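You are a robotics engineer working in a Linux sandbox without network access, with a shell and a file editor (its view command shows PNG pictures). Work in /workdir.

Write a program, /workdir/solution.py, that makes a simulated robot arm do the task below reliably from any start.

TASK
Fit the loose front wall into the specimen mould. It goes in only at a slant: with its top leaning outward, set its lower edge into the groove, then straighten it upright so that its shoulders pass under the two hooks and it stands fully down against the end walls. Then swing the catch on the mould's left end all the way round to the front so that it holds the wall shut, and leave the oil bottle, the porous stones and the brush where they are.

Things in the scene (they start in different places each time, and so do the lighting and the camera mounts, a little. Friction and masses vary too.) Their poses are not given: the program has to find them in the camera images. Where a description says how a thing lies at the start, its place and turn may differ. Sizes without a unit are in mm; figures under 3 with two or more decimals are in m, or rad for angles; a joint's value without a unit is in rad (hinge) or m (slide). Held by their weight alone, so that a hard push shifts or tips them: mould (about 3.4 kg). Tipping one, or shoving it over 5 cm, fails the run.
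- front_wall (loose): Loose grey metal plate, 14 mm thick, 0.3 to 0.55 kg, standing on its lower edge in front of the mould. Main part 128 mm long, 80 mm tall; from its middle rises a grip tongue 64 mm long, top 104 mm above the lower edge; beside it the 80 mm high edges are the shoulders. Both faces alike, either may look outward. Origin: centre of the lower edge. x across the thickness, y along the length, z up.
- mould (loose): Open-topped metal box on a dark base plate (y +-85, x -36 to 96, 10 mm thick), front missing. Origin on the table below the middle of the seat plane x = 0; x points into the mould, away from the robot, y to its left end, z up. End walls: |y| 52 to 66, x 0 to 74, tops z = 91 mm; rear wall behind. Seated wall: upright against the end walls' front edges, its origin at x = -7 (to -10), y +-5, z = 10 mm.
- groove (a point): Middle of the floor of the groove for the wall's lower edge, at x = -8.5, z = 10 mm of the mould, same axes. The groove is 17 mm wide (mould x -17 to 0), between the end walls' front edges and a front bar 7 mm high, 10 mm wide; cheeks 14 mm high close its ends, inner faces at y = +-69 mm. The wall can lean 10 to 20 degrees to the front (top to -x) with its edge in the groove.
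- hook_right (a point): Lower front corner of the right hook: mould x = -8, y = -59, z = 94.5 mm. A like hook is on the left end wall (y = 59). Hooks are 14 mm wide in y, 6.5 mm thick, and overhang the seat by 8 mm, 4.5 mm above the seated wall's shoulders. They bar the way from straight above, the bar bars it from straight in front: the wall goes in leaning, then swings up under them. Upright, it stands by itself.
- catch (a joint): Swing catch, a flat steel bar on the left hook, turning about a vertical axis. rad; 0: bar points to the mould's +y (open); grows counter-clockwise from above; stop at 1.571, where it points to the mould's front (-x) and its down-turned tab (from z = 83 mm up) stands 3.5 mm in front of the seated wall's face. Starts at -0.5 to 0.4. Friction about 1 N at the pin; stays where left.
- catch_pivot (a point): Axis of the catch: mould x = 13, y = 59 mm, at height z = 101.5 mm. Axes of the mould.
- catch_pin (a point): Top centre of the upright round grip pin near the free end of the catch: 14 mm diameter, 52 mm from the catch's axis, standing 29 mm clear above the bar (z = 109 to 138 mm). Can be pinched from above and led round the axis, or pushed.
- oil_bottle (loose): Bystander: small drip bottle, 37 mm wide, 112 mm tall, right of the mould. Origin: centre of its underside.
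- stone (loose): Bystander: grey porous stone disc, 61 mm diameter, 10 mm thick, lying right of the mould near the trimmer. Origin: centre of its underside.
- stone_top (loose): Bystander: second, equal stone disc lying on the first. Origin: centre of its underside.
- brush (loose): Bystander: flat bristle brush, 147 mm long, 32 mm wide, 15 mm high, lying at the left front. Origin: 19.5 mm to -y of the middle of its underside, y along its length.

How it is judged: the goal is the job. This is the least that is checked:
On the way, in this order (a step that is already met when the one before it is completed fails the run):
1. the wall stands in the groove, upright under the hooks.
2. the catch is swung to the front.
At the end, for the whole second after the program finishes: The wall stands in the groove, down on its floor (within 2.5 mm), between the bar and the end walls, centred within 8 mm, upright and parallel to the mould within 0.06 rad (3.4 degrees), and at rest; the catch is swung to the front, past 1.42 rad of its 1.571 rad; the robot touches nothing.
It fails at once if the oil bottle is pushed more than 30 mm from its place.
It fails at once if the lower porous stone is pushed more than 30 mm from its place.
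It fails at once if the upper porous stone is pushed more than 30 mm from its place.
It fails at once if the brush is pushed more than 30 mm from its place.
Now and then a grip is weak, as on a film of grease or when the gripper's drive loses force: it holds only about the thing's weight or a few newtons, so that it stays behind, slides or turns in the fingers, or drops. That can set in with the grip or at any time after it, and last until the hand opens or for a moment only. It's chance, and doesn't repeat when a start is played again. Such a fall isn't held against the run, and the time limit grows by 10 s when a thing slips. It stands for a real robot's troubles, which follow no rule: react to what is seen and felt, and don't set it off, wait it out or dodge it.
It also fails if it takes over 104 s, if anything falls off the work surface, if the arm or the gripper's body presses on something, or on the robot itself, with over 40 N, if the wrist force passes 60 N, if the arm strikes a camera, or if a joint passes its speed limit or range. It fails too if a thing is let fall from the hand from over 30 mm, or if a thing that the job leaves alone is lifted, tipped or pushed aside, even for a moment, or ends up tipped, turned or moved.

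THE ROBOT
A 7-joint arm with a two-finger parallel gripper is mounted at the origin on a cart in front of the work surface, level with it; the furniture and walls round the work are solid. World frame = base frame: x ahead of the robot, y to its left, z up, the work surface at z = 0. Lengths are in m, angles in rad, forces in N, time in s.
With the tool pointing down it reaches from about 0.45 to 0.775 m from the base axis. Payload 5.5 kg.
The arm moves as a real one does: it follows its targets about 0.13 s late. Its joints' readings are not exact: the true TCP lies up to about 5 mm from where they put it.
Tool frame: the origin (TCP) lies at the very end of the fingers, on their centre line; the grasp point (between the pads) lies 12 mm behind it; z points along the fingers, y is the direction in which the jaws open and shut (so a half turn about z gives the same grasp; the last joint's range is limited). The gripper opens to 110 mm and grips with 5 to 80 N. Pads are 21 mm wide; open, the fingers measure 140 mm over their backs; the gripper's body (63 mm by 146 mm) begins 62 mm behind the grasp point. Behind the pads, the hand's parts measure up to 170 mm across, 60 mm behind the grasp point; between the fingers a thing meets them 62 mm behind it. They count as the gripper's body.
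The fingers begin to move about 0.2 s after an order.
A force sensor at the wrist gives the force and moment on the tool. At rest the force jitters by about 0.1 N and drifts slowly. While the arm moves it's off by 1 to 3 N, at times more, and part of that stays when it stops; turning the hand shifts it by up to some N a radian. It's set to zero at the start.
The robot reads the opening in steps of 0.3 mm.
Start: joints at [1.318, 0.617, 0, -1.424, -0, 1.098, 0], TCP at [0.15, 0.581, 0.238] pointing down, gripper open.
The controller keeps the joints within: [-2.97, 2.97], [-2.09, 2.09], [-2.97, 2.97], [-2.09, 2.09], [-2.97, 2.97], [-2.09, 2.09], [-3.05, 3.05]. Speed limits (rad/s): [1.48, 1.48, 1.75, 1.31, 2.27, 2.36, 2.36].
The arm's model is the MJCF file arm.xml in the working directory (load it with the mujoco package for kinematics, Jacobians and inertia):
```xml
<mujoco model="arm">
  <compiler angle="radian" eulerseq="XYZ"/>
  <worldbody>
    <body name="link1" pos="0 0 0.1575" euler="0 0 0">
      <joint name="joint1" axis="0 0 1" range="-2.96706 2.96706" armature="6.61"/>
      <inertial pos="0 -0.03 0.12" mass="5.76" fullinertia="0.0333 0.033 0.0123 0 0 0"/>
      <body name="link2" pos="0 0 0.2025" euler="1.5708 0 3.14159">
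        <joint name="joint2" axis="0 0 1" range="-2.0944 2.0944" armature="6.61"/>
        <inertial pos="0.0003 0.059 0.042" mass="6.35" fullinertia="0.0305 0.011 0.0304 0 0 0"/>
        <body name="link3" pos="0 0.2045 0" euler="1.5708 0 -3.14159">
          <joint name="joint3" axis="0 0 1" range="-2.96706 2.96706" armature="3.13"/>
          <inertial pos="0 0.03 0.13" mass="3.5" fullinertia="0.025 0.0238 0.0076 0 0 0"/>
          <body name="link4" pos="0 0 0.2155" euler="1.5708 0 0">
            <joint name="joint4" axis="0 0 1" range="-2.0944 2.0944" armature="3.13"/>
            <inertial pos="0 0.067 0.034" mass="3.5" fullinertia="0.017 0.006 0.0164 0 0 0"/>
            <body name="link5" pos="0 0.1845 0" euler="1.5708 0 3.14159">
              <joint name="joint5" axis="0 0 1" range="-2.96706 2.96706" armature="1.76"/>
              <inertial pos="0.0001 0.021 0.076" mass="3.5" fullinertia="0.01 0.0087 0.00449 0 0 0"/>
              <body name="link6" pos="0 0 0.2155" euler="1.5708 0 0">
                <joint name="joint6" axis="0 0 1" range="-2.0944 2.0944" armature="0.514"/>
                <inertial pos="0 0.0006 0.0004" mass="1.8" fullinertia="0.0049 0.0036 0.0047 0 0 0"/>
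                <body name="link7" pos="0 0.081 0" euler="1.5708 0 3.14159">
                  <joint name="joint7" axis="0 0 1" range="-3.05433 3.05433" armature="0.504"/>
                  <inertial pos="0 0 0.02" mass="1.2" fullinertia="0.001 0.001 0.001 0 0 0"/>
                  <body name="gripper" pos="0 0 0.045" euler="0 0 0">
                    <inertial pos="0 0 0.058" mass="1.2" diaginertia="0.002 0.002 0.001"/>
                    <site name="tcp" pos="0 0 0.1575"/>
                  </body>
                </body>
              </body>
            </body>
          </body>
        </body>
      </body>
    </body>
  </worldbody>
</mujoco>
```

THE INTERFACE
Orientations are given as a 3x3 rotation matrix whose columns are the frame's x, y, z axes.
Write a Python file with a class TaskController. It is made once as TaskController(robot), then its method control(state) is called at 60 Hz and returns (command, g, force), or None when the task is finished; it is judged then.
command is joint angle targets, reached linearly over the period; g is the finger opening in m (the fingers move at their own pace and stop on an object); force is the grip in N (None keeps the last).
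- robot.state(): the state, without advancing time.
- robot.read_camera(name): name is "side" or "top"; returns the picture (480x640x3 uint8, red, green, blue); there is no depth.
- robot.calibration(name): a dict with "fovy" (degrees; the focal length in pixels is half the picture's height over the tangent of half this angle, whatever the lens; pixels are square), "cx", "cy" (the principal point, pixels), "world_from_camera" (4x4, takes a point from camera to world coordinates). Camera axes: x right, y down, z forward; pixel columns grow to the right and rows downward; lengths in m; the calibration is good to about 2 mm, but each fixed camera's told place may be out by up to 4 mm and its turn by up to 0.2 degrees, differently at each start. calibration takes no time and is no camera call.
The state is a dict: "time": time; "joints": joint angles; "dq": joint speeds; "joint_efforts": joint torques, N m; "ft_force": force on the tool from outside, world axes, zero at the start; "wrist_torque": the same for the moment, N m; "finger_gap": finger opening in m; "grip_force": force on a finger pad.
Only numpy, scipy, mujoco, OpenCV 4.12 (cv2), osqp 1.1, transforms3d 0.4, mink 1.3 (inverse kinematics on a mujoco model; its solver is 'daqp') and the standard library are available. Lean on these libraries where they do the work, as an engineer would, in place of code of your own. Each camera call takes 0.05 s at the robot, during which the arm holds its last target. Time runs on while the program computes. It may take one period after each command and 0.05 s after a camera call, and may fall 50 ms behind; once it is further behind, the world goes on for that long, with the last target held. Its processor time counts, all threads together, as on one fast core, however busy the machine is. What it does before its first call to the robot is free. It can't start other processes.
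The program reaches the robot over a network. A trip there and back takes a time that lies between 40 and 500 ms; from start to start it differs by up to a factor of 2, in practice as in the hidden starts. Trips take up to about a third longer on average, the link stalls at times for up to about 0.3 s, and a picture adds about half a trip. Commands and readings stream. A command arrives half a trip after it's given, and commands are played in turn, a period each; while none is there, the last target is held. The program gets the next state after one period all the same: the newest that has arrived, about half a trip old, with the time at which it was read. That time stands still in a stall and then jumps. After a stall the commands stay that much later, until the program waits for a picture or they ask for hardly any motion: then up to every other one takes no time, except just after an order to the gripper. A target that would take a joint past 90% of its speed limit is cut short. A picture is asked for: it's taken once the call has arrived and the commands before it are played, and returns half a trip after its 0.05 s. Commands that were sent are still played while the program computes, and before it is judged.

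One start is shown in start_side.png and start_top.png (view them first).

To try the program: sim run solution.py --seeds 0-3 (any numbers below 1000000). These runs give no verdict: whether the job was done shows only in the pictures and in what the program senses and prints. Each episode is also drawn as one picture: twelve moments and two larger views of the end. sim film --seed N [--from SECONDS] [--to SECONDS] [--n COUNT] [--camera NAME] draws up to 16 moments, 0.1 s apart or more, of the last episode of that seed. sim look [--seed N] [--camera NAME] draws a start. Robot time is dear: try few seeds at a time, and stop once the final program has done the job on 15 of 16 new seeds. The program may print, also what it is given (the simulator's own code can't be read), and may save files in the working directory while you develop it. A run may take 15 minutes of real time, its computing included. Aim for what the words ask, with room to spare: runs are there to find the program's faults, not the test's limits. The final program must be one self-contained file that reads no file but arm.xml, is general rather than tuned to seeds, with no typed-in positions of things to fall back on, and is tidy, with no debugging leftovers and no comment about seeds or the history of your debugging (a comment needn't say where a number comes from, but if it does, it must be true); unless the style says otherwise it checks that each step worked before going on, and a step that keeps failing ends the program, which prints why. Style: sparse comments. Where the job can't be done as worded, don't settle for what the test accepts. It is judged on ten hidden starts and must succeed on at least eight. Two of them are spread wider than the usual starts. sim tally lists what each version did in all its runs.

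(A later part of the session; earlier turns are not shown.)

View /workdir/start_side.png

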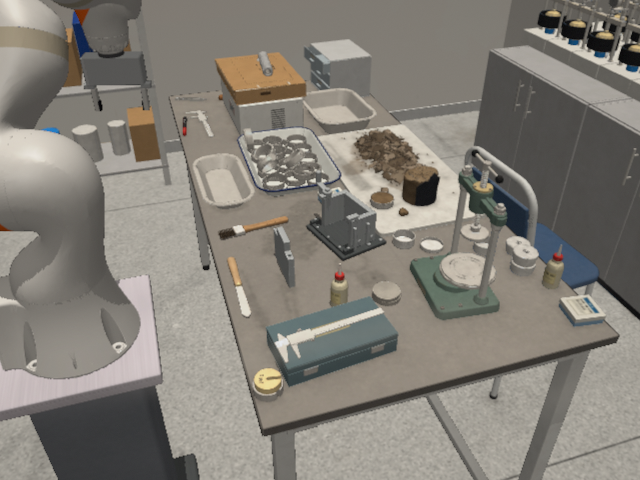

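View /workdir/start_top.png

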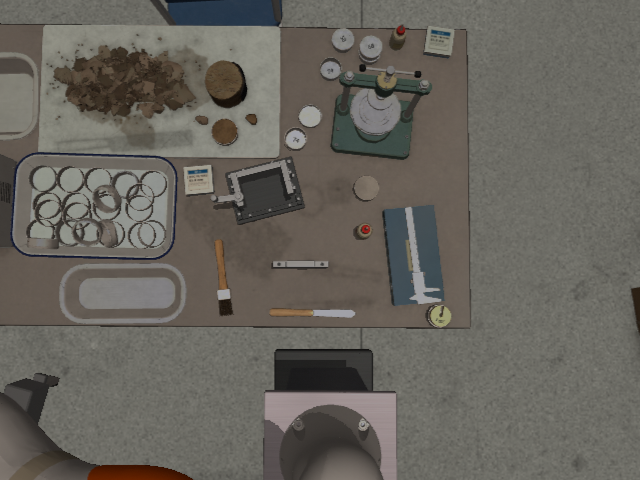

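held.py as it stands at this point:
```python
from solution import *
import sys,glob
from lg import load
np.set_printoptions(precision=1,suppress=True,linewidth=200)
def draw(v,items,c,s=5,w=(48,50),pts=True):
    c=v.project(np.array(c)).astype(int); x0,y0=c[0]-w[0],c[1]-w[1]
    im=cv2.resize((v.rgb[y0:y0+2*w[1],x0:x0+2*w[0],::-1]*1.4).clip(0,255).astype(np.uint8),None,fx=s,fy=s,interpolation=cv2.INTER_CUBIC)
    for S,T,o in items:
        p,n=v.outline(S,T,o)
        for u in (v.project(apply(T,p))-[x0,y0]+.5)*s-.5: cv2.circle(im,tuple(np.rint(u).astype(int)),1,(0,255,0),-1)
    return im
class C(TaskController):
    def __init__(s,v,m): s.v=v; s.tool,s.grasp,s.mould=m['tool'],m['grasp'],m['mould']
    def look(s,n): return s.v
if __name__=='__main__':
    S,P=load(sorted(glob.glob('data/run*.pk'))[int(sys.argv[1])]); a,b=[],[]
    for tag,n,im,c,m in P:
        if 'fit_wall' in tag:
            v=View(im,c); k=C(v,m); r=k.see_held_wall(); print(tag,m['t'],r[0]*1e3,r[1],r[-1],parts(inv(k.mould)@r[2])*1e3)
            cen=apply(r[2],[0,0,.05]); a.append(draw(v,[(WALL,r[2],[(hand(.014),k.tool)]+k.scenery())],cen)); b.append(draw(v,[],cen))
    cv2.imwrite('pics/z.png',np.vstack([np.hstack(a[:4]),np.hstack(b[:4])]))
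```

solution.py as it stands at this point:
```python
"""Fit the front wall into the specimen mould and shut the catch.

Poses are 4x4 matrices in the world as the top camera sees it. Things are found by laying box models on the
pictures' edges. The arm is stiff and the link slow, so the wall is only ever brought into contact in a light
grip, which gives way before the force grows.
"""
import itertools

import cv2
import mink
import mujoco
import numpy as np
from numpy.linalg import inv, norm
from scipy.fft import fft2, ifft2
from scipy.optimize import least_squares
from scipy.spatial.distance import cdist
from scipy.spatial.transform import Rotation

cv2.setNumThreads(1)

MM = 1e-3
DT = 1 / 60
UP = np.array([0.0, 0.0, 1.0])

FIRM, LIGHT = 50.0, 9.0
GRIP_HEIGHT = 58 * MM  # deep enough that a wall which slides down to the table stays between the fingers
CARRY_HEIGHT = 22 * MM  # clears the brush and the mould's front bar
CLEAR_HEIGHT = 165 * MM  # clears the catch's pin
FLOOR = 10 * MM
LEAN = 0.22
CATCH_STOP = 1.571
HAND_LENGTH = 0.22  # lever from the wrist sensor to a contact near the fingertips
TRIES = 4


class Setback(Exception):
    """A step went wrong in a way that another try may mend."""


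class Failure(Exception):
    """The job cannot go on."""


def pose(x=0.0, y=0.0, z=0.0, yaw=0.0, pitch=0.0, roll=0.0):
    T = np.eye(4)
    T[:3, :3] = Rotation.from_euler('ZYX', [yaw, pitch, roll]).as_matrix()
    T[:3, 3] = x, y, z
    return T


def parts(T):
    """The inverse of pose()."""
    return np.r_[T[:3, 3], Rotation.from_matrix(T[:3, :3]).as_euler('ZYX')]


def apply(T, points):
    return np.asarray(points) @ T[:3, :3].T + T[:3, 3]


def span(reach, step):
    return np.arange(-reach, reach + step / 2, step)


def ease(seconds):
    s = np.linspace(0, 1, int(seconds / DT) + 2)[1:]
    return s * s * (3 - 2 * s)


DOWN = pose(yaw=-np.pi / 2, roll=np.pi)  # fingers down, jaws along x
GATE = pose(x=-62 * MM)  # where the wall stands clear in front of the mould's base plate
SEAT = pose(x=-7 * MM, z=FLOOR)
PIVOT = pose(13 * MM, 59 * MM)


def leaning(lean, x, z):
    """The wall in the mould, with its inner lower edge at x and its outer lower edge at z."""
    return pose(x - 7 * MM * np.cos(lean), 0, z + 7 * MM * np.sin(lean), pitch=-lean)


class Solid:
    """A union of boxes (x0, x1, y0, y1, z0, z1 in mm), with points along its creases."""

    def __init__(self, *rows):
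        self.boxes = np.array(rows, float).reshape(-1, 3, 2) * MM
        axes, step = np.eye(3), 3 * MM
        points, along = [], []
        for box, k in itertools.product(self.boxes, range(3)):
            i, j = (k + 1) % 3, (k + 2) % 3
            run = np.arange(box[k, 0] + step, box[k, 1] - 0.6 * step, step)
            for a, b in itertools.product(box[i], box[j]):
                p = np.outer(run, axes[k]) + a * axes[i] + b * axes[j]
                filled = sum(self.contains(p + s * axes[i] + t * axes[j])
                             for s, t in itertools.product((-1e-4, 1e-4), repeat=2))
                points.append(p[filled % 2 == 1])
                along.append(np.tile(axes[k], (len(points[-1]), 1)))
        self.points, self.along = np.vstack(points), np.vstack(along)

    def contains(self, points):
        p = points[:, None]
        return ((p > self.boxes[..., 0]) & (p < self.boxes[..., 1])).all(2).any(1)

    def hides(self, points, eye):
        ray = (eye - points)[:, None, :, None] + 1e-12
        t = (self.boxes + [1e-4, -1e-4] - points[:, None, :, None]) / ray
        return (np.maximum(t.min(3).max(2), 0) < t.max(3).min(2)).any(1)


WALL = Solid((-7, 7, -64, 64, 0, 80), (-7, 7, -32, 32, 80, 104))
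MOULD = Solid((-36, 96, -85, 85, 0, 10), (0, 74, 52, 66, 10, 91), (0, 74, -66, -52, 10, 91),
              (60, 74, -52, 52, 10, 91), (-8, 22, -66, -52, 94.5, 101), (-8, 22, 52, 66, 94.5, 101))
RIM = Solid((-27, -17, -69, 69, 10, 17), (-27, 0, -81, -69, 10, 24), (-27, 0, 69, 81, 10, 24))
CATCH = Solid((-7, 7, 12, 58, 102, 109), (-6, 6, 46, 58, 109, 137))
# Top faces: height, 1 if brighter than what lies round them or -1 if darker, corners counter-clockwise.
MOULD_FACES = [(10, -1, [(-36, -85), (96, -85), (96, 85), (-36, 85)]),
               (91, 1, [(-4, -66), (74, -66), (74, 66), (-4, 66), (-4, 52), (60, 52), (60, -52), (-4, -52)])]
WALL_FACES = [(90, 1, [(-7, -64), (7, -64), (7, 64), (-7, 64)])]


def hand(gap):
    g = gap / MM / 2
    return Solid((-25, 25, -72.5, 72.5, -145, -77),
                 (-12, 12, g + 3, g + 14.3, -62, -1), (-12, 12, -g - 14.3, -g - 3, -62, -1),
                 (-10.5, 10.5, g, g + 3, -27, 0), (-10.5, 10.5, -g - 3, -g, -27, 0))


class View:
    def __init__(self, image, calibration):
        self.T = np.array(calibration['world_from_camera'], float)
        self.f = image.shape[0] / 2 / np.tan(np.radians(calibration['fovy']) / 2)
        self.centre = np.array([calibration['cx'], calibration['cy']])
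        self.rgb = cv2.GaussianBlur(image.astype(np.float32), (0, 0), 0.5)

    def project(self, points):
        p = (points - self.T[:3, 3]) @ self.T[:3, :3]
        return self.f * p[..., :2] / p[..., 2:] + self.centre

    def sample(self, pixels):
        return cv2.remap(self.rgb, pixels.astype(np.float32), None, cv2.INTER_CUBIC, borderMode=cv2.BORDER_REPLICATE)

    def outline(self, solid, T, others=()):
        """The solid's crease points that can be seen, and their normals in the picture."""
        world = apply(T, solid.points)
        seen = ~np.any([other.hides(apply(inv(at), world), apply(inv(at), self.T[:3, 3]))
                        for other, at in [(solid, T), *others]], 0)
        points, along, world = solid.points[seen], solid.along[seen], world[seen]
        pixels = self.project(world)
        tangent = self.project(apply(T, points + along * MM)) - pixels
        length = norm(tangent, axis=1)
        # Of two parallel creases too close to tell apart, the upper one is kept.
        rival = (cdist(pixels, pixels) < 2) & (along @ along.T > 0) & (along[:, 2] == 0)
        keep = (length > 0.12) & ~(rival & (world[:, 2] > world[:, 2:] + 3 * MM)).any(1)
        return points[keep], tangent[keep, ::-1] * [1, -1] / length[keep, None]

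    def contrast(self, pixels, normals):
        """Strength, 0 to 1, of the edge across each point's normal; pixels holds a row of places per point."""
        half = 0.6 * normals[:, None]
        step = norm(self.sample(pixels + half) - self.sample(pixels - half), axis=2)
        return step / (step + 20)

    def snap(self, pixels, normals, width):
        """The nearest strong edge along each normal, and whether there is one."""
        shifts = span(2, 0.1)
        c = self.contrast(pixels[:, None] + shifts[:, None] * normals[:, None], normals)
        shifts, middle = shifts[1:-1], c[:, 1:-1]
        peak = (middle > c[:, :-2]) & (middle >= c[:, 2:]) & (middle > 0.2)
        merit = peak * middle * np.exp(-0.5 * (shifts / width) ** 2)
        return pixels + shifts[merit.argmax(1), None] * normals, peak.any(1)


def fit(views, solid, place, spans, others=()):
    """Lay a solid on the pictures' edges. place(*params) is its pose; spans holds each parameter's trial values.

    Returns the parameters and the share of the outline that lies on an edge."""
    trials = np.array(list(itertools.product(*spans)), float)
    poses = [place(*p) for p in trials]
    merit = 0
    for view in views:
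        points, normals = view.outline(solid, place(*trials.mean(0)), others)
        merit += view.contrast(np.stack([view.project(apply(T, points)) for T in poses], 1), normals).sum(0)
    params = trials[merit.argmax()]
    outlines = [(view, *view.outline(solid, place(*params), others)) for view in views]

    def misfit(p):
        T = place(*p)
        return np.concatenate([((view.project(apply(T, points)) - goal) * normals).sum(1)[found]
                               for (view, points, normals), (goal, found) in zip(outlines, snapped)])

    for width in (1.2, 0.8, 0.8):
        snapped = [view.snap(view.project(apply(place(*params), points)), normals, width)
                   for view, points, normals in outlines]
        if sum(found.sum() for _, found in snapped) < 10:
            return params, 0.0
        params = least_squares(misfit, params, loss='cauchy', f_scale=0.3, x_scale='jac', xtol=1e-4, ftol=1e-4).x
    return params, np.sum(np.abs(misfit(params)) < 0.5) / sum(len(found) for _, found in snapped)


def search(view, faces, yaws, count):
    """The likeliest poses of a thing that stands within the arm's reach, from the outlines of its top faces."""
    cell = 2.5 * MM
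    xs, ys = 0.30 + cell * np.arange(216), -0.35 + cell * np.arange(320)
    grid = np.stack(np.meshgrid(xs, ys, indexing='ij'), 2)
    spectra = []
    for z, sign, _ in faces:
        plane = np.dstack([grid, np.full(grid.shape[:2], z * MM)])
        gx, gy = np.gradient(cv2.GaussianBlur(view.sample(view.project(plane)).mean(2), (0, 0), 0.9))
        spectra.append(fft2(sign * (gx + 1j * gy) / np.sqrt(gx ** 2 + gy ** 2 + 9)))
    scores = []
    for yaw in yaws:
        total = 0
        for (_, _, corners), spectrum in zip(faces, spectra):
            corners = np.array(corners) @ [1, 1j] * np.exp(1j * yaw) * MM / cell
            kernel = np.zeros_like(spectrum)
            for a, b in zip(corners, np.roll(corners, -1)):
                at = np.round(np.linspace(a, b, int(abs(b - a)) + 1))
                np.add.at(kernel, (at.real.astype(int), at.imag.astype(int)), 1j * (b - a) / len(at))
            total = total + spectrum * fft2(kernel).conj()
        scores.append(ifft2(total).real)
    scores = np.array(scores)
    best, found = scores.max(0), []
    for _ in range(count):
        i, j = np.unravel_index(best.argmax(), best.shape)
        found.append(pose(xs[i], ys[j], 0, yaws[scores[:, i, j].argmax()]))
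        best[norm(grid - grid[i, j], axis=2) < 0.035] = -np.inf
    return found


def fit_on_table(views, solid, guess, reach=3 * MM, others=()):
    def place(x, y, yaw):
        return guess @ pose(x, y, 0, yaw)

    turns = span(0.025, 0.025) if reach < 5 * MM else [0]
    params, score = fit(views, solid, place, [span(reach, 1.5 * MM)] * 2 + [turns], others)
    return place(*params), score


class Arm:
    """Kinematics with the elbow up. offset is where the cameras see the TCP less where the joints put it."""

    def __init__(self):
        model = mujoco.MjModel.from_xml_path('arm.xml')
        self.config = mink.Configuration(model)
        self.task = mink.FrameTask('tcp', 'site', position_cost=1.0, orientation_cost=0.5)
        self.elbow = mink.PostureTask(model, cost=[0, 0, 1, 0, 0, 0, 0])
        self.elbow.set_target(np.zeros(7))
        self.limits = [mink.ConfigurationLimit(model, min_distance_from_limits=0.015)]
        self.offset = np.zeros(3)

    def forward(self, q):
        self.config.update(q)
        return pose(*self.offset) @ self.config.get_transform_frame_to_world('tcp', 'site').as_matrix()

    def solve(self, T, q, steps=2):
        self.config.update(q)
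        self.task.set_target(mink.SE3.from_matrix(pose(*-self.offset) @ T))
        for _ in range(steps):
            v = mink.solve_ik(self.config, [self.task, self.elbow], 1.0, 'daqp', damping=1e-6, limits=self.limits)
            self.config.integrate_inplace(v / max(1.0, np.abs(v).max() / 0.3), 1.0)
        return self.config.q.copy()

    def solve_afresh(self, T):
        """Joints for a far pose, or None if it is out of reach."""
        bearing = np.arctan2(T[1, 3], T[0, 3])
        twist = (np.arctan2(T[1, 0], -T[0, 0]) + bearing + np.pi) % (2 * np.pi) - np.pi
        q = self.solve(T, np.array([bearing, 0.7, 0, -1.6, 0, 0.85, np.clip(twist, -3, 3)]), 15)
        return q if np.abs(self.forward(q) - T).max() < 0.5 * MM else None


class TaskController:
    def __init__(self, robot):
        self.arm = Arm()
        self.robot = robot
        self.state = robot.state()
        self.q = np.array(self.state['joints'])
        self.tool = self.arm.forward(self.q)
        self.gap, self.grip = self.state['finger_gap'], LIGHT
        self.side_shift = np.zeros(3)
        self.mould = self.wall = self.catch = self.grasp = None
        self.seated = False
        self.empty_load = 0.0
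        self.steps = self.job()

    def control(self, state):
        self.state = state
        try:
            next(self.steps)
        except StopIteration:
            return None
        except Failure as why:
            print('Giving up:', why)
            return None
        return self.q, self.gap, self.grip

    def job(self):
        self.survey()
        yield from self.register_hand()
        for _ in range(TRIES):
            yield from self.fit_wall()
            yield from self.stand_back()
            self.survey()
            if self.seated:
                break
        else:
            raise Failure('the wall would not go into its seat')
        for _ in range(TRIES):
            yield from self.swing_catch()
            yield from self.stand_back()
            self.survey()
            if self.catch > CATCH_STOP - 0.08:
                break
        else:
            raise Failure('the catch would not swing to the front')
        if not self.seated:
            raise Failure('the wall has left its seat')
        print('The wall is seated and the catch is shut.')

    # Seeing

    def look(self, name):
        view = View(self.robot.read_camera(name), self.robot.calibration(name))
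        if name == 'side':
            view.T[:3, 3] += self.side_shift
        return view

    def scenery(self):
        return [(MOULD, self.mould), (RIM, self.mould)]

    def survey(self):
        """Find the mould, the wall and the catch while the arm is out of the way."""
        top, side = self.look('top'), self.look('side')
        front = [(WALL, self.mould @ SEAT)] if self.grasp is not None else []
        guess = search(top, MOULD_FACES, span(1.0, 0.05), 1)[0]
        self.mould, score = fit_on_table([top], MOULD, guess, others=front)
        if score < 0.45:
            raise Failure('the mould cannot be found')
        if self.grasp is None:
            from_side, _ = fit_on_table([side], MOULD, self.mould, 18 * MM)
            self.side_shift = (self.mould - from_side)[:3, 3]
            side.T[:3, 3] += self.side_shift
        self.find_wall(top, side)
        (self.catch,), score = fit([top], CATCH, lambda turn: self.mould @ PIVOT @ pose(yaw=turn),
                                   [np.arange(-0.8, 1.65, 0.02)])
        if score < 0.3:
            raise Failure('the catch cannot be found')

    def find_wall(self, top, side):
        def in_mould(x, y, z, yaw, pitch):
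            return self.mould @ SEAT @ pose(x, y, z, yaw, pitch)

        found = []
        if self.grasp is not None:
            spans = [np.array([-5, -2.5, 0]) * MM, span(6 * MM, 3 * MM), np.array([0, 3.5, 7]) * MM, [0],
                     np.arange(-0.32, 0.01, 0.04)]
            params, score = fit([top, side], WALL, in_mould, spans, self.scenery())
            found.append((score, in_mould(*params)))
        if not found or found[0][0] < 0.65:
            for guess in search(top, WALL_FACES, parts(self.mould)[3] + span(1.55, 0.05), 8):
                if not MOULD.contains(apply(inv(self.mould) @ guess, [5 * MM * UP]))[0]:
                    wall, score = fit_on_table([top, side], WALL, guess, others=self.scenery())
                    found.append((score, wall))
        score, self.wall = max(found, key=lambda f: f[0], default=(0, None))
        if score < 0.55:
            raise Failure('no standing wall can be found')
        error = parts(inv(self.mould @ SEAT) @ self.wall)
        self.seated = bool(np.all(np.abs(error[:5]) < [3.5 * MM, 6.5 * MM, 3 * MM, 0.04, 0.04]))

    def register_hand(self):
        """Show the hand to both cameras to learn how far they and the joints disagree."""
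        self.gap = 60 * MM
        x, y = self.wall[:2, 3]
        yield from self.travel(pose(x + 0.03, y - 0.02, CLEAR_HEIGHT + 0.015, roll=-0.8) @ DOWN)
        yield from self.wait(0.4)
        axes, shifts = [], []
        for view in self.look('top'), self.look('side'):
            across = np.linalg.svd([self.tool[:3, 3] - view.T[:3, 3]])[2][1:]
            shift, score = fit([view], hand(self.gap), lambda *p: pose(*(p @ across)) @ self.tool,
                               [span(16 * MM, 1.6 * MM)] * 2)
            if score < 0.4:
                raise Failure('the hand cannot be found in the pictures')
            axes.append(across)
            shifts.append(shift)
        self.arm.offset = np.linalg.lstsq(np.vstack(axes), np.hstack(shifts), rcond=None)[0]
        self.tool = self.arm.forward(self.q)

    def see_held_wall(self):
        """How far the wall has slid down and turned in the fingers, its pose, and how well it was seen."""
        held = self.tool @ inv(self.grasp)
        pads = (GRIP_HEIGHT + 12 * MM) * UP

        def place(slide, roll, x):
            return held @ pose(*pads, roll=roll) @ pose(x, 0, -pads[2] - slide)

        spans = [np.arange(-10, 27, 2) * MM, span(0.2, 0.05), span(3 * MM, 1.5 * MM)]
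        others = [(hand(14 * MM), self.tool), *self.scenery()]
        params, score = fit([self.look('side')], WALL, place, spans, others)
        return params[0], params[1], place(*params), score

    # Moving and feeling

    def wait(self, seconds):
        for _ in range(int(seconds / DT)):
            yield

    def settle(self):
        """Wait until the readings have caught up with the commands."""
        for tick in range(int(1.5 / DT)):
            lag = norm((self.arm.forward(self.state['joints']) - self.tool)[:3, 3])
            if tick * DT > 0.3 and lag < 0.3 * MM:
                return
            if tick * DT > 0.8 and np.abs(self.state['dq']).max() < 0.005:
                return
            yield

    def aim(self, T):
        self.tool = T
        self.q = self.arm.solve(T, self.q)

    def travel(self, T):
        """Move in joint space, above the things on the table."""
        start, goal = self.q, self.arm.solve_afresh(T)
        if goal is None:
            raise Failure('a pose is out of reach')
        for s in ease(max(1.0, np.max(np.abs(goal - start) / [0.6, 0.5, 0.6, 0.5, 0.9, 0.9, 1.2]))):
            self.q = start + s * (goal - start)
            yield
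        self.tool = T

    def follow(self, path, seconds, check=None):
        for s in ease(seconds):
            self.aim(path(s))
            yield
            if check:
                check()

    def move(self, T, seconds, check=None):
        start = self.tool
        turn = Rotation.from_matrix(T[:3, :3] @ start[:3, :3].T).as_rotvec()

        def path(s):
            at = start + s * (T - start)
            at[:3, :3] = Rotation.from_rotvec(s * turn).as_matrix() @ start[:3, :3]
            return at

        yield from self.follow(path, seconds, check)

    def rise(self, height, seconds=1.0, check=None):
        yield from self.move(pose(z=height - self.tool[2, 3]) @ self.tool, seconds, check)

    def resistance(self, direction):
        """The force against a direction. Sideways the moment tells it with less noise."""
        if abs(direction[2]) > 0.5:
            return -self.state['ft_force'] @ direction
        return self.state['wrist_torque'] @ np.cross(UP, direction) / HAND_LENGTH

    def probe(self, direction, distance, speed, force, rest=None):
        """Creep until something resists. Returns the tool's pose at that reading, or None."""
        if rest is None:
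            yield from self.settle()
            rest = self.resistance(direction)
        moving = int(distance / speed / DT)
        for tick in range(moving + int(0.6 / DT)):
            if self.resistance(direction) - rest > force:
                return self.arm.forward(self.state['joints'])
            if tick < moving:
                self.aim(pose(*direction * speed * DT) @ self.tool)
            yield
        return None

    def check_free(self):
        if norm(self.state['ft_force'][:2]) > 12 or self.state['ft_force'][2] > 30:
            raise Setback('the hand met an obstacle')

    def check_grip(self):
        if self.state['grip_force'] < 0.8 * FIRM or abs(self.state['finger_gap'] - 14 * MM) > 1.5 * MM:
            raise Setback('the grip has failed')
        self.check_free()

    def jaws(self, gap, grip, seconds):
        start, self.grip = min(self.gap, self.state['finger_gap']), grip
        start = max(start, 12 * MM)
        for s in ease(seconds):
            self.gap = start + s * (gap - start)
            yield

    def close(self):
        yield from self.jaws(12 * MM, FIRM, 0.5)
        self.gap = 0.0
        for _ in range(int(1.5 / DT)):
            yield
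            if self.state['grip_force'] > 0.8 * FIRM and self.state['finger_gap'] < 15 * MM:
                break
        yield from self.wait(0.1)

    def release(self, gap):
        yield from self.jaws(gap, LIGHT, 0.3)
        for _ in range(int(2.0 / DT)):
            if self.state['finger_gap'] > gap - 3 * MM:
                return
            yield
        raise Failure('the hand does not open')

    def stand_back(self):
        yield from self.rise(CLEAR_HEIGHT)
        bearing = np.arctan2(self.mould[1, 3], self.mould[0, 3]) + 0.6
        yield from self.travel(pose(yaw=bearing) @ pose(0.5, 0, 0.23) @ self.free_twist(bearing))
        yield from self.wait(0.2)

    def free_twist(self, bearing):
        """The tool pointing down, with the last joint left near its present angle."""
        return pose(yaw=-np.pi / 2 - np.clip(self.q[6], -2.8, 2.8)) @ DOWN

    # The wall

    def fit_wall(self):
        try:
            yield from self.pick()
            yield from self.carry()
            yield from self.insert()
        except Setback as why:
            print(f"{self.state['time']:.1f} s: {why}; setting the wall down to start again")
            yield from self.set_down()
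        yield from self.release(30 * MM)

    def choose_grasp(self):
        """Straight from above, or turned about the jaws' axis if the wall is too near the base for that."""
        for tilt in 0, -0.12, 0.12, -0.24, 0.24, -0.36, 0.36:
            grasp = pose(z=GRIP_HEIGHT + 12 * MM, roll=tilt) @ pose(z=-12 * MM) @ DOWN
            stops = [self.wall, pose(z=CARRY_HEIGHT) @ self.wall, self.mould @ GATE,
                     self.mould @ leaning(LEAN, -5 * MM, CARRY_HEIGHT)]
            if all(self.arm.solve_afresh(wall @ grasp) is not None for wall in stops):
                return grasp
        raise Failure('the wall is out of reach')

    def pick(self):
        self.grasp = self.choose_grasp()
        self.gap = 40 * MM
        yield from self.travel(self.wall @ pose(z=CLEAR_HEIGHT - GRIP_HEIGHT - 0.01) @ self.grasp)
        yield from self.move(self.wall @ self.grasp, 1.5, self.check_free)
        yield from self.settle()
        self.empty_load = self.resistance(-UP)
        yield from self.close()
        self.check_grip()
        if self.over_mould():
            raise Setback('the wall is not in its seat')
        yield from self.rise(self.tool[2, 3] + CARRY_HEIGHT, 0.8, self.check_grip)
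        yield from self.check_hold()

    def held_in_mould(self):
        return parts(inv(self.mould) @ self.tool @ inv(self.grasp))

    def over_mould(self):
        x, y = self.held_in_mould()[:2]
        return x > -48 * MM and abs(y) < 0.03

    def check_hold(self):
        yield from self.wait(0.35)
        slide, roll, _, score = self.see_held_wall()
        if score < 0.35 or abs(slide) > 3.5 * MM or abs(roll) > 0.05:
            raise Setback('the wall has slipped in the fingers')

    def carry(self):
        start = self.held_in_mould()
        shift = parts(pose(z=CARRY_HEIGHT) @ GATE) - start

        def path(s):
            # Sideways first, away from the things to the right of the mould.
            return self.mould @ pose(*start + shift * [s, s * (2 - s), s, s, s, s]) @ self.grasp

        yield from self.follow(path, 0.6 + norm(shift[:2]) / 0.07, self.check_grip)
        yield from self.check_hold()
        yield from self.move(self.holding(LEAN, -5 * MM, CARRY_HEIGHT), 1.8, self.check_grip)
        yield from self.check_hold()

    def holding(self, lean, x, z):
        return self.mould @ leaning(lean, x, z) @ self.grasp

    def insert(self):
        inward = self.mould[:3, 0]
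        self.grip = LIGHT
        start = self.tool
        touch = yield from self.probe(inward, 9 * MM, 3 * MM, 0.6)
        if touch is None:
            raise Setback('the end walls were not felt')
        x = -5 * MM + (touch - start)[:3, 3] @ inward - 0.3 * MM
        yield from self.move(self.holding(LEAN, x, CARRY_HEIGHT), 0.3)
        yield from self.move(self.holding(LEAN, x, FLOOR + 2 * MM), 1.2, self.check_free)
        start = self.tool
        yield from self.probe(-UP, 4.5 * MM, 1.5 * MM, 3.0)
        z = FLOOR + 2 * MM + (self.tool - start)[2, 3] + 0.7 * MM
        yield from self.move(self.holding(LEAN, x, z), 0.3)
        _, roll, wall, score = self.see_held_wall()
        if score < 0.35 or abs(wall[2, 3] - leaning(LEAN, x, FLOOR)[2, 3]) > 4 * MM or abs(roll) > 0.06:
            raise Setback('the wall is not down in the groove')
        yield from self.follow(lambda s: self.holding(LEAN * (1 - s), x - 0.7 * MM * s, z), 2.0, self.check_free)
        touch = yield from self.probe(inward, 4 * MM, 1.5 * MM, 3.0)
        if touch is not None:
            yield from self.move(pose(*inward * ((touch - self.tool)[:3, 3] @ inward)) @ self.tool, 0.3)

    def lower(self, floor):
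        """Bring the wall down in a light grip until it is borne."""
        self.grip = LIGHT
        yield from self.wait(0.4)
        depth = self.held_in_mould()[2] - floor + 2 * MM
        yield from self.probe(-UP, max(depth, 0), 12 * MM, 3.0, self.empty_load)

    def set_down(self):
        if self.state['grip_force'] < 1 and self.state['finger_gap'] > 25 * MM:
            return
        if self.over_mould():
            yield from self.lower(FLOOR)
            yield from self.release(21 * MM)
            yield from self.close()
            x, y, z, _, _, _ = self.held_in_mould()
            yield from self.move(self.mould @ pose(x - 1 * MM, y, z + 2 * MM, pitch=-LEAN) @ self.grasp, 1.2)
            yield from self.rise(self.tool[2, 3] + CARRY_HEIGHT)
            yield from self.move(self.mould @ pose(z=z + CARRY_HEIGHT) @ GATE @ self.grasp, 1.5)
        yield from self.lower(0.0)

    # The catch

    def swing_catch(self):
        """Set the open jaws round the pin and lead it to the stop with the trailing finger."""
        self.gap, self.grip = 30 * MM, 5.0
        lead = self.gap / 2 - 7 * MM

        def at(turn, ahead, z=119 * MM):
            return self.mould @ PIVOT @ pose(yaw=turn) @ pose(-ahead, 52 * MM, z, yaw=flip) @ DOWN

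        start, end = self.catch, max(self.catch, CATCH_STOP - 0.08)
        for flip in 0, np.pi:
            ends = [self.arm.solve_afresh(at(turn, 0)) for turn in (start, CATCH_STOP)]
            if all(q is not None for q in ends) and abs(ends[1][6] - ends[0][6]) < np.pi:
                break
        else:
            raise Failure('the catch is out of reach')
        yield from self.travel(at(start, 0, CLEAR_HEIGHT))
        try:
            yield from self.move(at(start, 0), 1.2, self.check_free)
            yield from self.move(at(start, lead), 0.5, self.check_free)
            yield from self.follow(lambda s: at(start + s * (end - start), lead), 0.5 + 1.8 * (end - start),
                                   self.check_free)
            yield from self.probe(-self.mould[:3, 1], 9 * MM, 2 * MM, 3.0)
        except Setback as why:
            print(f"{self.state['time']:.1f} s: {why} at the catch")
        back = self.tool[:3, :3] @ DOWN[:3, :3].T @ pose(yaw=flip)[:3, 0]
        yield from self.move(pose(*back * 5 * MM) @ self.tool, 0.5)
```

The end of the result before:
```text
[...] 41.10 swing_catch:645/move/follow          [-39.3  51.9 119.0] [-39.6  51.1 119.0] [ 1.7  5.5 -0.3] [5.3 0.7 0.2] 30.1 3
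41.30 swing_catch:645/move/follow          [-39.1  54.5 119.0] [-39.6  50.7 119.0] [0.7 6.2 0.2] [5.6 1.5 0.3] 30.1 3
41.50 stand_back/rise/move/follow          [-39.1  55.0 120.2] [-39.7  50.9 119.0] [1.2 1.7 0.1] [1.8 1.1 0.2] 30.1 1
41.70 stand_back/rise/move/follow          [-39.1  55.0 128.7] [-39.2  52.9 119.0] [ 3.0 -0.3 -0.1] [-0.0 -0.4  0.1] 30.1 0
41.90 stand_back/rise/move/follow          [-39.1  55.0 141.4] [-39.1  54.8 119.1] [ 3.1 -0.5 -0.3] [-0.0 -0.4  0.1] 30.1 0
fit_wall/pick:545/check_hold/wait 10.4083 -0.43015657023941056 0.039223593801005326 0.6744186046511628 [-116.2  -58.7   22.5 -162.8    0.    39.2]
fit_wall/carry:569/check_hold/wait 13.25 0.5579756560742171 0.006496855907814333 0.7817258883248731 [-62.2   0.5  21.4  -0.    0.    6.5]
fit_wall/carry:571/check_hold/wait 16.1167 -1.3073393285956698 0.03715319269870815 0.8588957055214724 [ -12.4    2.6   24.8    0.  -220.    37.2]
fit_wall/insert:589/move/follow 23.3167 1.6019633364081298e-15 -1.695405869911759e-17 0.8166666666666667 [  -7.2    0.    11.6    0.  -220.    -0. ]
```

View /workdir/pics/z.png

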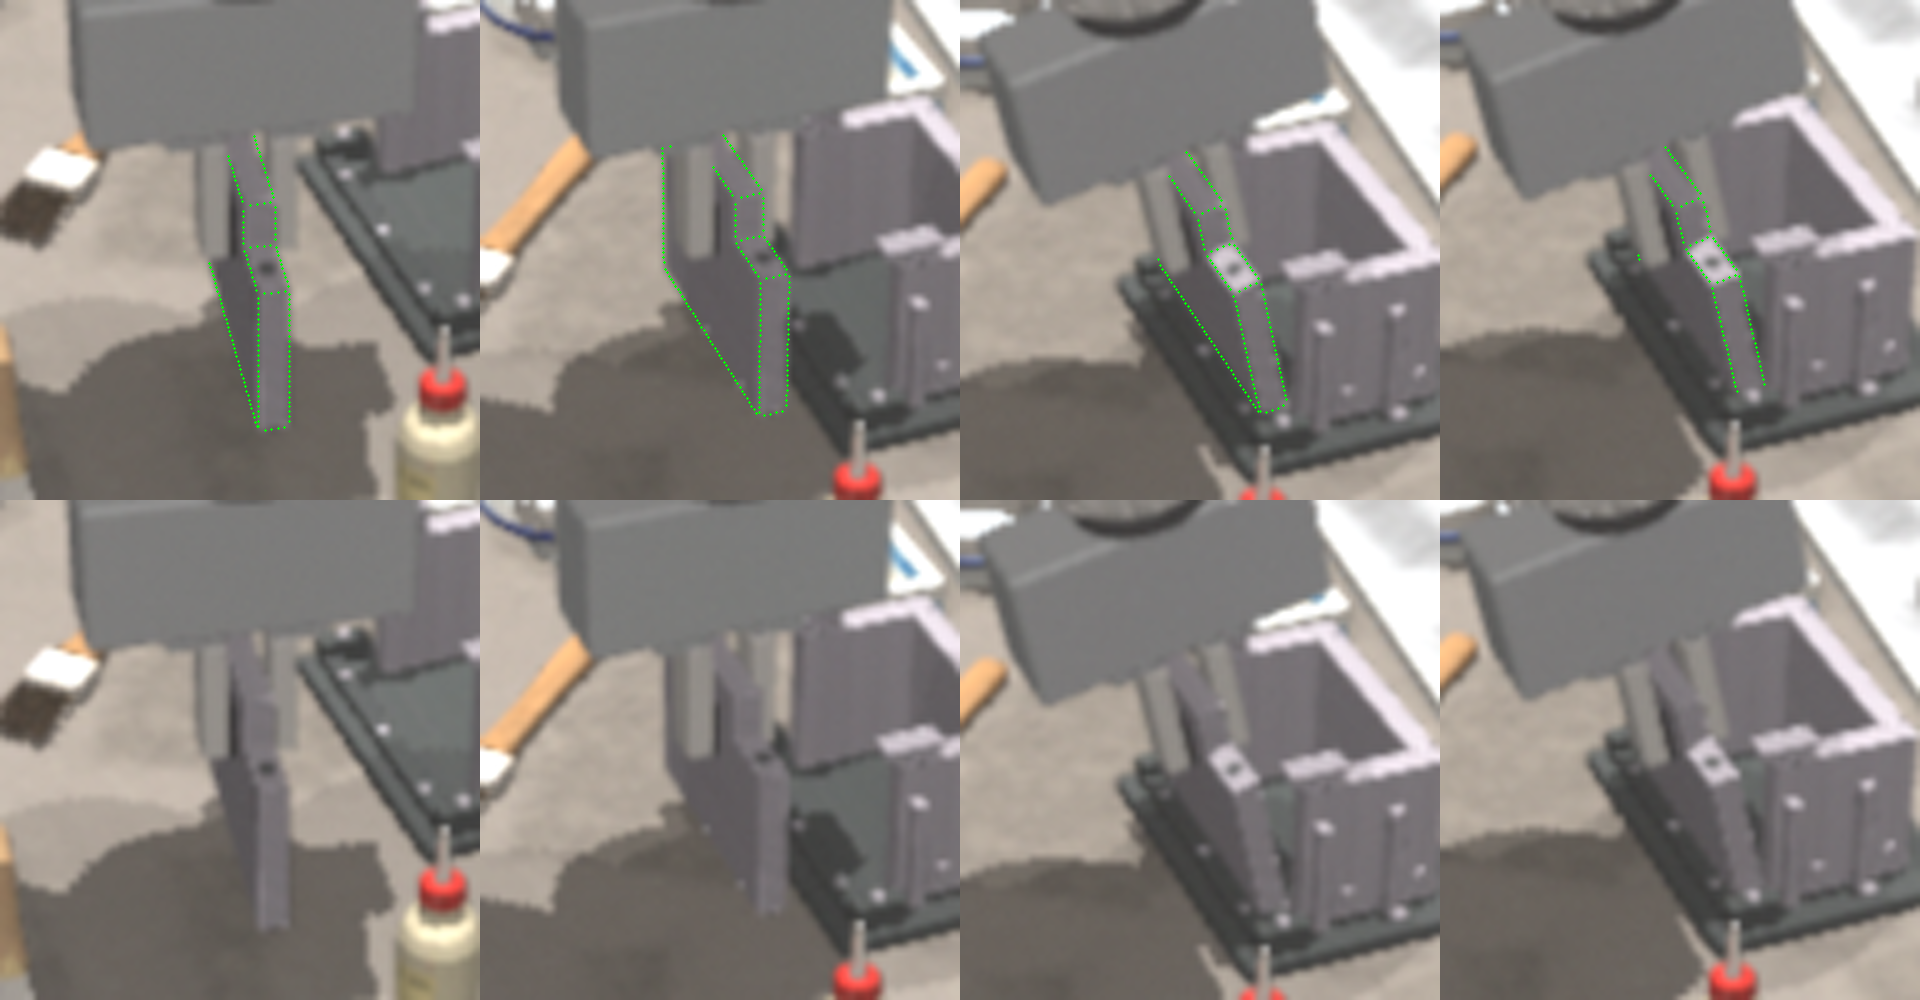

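```bash
cd /workdir; python - <<'E'
s=open('solution.py').read()
def rep(a,b):
    global s
    assert s.count(a)==1,a
    s=s.replace(a,b)
rep("""        params = least_squares(misfit, params, loss='cauchy', f_scale=0.3, x_scale='jac', xtol=1e-4, ftol=1e-4).x
""","""        params = params + least_squares(lambda step: misfit(params + step), np.zeros(len(params)),
                                        loss='cauchy', f_scale=0.3, x_scale='jac', ftol=1e-3).x
""")
rep("abs(roll) > 0.05","abs(roll) > 0.11")
rep("abs(roll) > 0.06","abs(roll) > 0.11")
rep("""        yield from self.follow(lambda s: self.holding(LEAN * (1 - s), x - 0.7 * MM * s, z), 2.0, self.check_free)
        touch = yield from self.probe(inward, 4 * MM, 1.5 * MM, 3.0)
        if touch is not None:
            yield from self.move(pose(*inward * ((touch - self.tool)[:3, 3] @ inward)) @ self.tool, 0.3)
""","""        yield from self.follow(lambda s: self.holding(LEAN * (1 - s), x - 0.5 * MM * s, z + 0.8 * MM * s), 2.0,
                               self.check_free)
        touch = yield from self.probe(inward, 4 * MM, 1.5 * MM, 3.0)
        if touch is None:
            raise Setback('the wall does not meet the end walls')
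        yield from self.move(pose(z=-0.7 * MM) @ touch, 0.4)
""")
open('solution.py','w').write(s)
E
OMP_NUM_THREADS=1 python held.py -1; cat solution.py devtail.py > dev.py; sim run dev.py --seeds 0-3
```

```text
fit_wall/pick:545/check_hold/wait 10.4083 -0.5481940988888211 0.03471698456180161 0.6744186046511628 [-116.3  -59.    22.6 -162.8   -0.    34.7]
fit_wall/carry:569/check_hold/wait 13.25 0.3946877470638609 0.00486203512604839 0.7817258883248731 [-62.2   0.3  21.6   0.    0.    4.9]
fit_wall/carry:571/check_hold/wait 16.1167 -1.444253561357934 0.039357187384914345 0.852760736196319 [ -12.4    2.7   24.9    0.  -220.    39.4]
fit_wall/insert:589/move/follow 23.3167 0.1713704631792326 0.01086733089396142 0.8333333333333334 [  -7.4    0.8   11.4   -0.  -220.    10.9]
seed 0: ran (64.01 s, 2.45 s of it while the program computed)
  peaks (forces smoothed over 0.04 s; joint_speed as a share of its limit): {'wrist_N': 20.18, 'joint_speed': 0.6}
  printed:
    0.0   fit fit_on_table mould [ 0.4 -0.8  7.9] 0.76
    0.0   fit fit_on_table mould [-5.5 -2.8 -0.9] 0.70
    0.0   fit fit_on_table wall [ 0.6 -1.4 12.5] 0.74
    0.0   fit survey catch [385.5] 0.74
    3.3   fit register_hand hand [-1.6  2.3] 0.78
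    3.3   fit register_hand hand [-4.2  0.3] 0.69
    9.9   fit see_held_wall wall [-1.1  8.7 -0. ] 0.68
    12.5 s: the wall has slipped in the fingers; setting the wall down to start again
    12.5   fit see_held_wall wall [   4.9 -158.1   -0. ] 0.68
    19.0   fit fit_on_table mould [ 0.3 -0.8  6.6] 0.78
    19.0   fit find_wall wall [   2.    -4.     6.    11.5 -348.5] 0.33
    19.0   fit fit_on_table wall [-0.2 -1.8 -5.9] 0.81
    19.0   fit survey catch [387.6] 0.74
    26.0 s: the wall has slipped in the fingers; setting the wall down to start again
    26.0   fit see_held_wall wall [   3.6 -147.     0. ] 0.73
    32.5   fit fit_on_table mould [ 0.3 -0.8  7.2] 0.77
    32.5   fit find_wall wall [   1.9   -3.9    5.8   13.6 -346.4] 0.32
    32.5   fit fit_on_table wall [ -0.   -1.9 -13.2] 0.81
    32.5   fit survey catch [388.4] 0.72
    39.5   fit see_held_wall wall [  0.2 -94.3  -0.2] 0.65
    41.0 s: the wall has slipped in the fingers; setting the wall down to start again
    41.0   fit see_held_wall wall [   2.7 -146.8   -0.3] 0.68
    47.4   fit fit_on_table mould [ 0.4 -0.8  7.7] 0.76
    47.4   fit find_wall wall [   2.1   -3.5    4.9   10.4 -348.4] 0.31
    47.4   fit fit_on_table wall [-0.2 -1.6 -6.9] 0.80
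    47.4   fit survey catch [385.2] 0.70
    54.4 s: the wall has slipped in the fingers; setting the wall down to start again
    54.4   fit see_held_wall wall [ 3.700e+00 -1.499e+02 -1.000e-01] 0.72
    Giving up: the wall would not go into its seat
    60.9   fit fit_on_table mould [ 0.3 -0.8  7.3] 0.77
    60.9   fit find_wall wall [   2.1   -3.7    5.1    7.6 -348.2] 0.33
    60.9   fit fit_on_table wall [ -0.   -1.7 -12.8] 0.82
    60.9   fit survey catch [387.7] 0.72
    offset [ 3.  -1.8 -1.2] mould [ 585.   99.    0. -193.] data/run1799218570951565.pk
seed 1: ran (52.43 s, 1.14 s of it while the program computed)
  peaks (forces smoothed over 0.04 s; joint_speed as a share of its limit): {'wrist_N': 20.62, 'joint_speed': 0.76}
  printed:
    0.0   fit fit_on_table mould [-0.2 -0.8 17.3] 0.84
    0.0   fit fit_on_table mould [  1.  -10.5  -5.3] 0.69
    0.0   fit fit_on_table wall [ -0.1  -1.5 -17.8] 0.91
    0.0   fit survey catch [-257.5] 0.89
    3.7   fit register_hand hand [ 1.9 -3.1] 0.72
    3.7   fit register_hand hand [ 3.  -2.2] 0.68
    10.9   fit see_held_wall wall [-1.4 13.3 -0.6] 0.85
    14.3   fit see_held_wall wall [0.6 4.9 0.9] 0.81
    17.3   fit see_held_wall wall [ 0.4 10.   0.6] 0.84
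    24.8   fit see_held_wall wall [ 0.1 10.3  0.8] 0.82
    33.1   fit fit_on_table mould [-0.2 -0.8 16.4] 0.82
    33.1   fit find_wall wall [ 0.3 -0.6 -0.3 -1.4 -3.3] 0.84
    33.1   fit survey catch [-254.7] 0.84
    The wall is seated and the catch is shut.
    49.2   fit fit_on_table mould [-0.1 -1.1 21.9] 0.81
    49.2   fit find_wall wall [ 0.3 -0.8 -0.5 -0.  -2.7] 0.88
    49.2   fit survey catch [1578.9] 0.89
    offset [-3.1  2.  -1.5] mould [538. 174.   0. 372.] data/run1799218570939644.pk
seed 2: ran (88.89 s, 2.76 s of it while the program computed)
  peaks (forces smoothed over 0.04 s; joint_speed as a share of its limit): {'wrist_N': 17.73, 'joint_speed': 0.6}
  printed:
    0.0   fit fit_on_table mould [-1.2  0.8  4.1] 0.83
    0.0   fit fit_on_table mould [-2.7  6.4 -0.8] 0.68
    0.0   fit fit_on_table wall [-0.2 -1.7 31.5] 0.83
    0.0   fit survey catch [120.8] 0.67
    3.5   fit register_hand hand [-1.5  2.3] 0.65
    3.5   fit register_hand hand [-3.   0.5] 0.64
    10.4   fit see_held_wall wall [ 0.5 13.1  0.6] 0.79
    13.6   fit see_held_wall wall [  1.4 -16.8   0.5] 0.58
    16.5 s: the wall has slipped in the fingers; setting the wall down to start again
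    16.5   fit see_held_wall wall [   4.4 -149.1    0.6] 0.80
    31.4   fit fit_on_table mould [-1.2  0.8  3.5] 0.82
    31.4   fit find_wall wall [   1.1    8.6    4.7    7.  -253. ] 0.45
    31.4   fit fit_on_table wall [ 0.8 -0.2 -4.2] 0.84
    31.4   fit survey catch [115.6] 0.74
    38.6   fit see_held_wall wall [  3.2 -86.2   0.6] 0.62
    40.3 s: the wall has slipped in the fingers; setting the wall down to start again
    40.3   fit see_held_wall wall [ 4.700e+00 -1.401e+02  1.000e-01] 0.55
    45.0   fit fit_on_table mould [-1.2  0.8  4.7] 0.82
    45.0   fit find_wall wall [   1.1    8.3    5.1    2.4 -251.9] 0.48
    45.0   fit fit_on_table wall [-1.2 -0.7 -8.6] 0.85
    45.0   fit survey catch [112.5] 0.74
    52.3   fit see_held_wall wall [ 0.2 -1.2  0.9] 0.63
    54.0   fit see_held_wall wall [ 0.2 11.   0.6] 0.62
    56.9 s: the wall has slipped in the fingers; setting the wall down to start again
    56.9   fit see_held_wall wall [   4.4 -150.7    0.5] 0.81
    71.9   fit fit_on_table mould [-1.2  0.8  3.9] 0.82
    71.9   fit find_wall wall [   1.2    8.5    6.    13.  -289.6] 0.45
    71.9   fit fit_on_table wall [ 1.1 -0.  -5.3] 0.87
    71.9   fit survey catch [119.9] 0.67
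    79.2 s: the wall has slipped in the fingers; setting the wall down to start again
    79.2   fit see_held_wall wall [   6.3 -172.     0.7] 0.58
    Giving up: the wall would not go into its seat
    85.8   fit fit_on_table mould [-1.2  0.8  4.5] 0.82
    85.8   fit find_wall wall [ 1.00e-01 -5.90e+00  1.70e+00 -5.50e+00 -4.02e+02] 0.38
    85.8   fit fit_on_table wall [ -0.4  -0.5 -12.4] 0.82
    85.8   fit survey catch [117.1] 0.74
    offset [ 2.5 -1.6 -0.4] mould [ 586.  138.    0. -145.] data/run1799218570845827.pk
seed 3: ran (58.96 s, 3.03 s of it while the program computed)
  peaks (forces smoothed over 0.04 s; joint_speed as a share of its limit): {'wrist_N': 20.24, 'joint_speed': 0.6}
  printed:
    0.0   fit fit_on_table mould [ 0.2 -0.7 -1.2] 0.80
    0.0   fit fit_on_table mould [ 0.9 -3.2 -2.2] 0.62
    0.0   fit fit_on_table wall [0.  3.2 0.7] 0.81
    0.0   fit survey catch [192.3] 0.79
    3.3   fit register_hand hand [-5.1 -0.6] 0.70
    3.3   fit register_hand hand [-1.3 -3.4] 0.73
    9.4 s: the wall has slipped in the fingers; setting the wall down to start again
    9.4   fit see_held_wall wall [ 0.000e+00 -1.167e+02  1.000e-01] 0.68
    15.9   fit fit_on_table mould [ 0.2 -0.7 -1. ] 0.80
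    15.9   fit find_wall wall [   1.    -6.3   -1.4   19.  -329.7] 0.28
    15.9   fit fit_on_table wall [ 0.1  3.4 -5.6] 0.77
    15.9   fit survey catch [191.4] 0.79
    22.8 s: the wall has slipped in the fingers; setting the wall down to start again
    22.8   fit see_held_wall wall [ 5.00e-01 -1.26e+02  1.00e-01] 0.67
    29.2   fit fit_on_table mould [ 0.2 -0.7 -1.3] 0.79
    29.2   fit find_wall wall [  -2.9   -7.3   -1.4    3.4 -284.9] 0.31
    29.2   fit fit_on_table wall [  0.2   3.3 -11.4] 0.81
    29.2   fit survey catch [192.8] 0.79
    36.1 s: the wall has slipped in the fingers; setting the wall down to start again
    36.1   fit see_held_wall wall [   0.3 -120.5    0.2] 0.69
    42.6   fit fit_on_table mould [ 0.2 -0.7 -0.8] 0.79
    42.6   fit find_wall wall [  -2.7   -7.4   -4.    -1.4 -284.7] 0.31
    42.6   fit fit_on_table wall [ -1.3   0.  -19.7] 0.77
    42.6   fit survey catch [191.6] 0.88
    49.6 s: the wall has slipped in the fingers; setting the wall down to start again
    49.6   fit see_held_wall wall [ 2.600e+00  2.286e+02 -2.000e-01] 0.68
    Giving up: the wall would not go into its seat
    56.1   fit fit_on_table mould [ 0.2 -0.7 -0.7] 0.79
    56.1   fit find_wall wall [   1.3   -6.4   -1.2   15.1 -334.8] 0.27
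    56.1   fit fit_on_table wall [-1.2 -0.1 25.3] 0.84
    56.1   fit survey catch [190.3] 0.81
    offset [-1.3 -5.  -0.8] mould [565. 137.   0. 149.] data/run1799218570925786.pk
seed 0 drawn, picture: /workdir/pics/film_20_0.png
seed 1 drawn, picture: /workdir/pics/film_20_1.png
seed 2 drawn, picture: /workdir/pics/film_20_2.png
seed 3 drawn, picture: /workdir/pics/film_20_3.png
4 run
```

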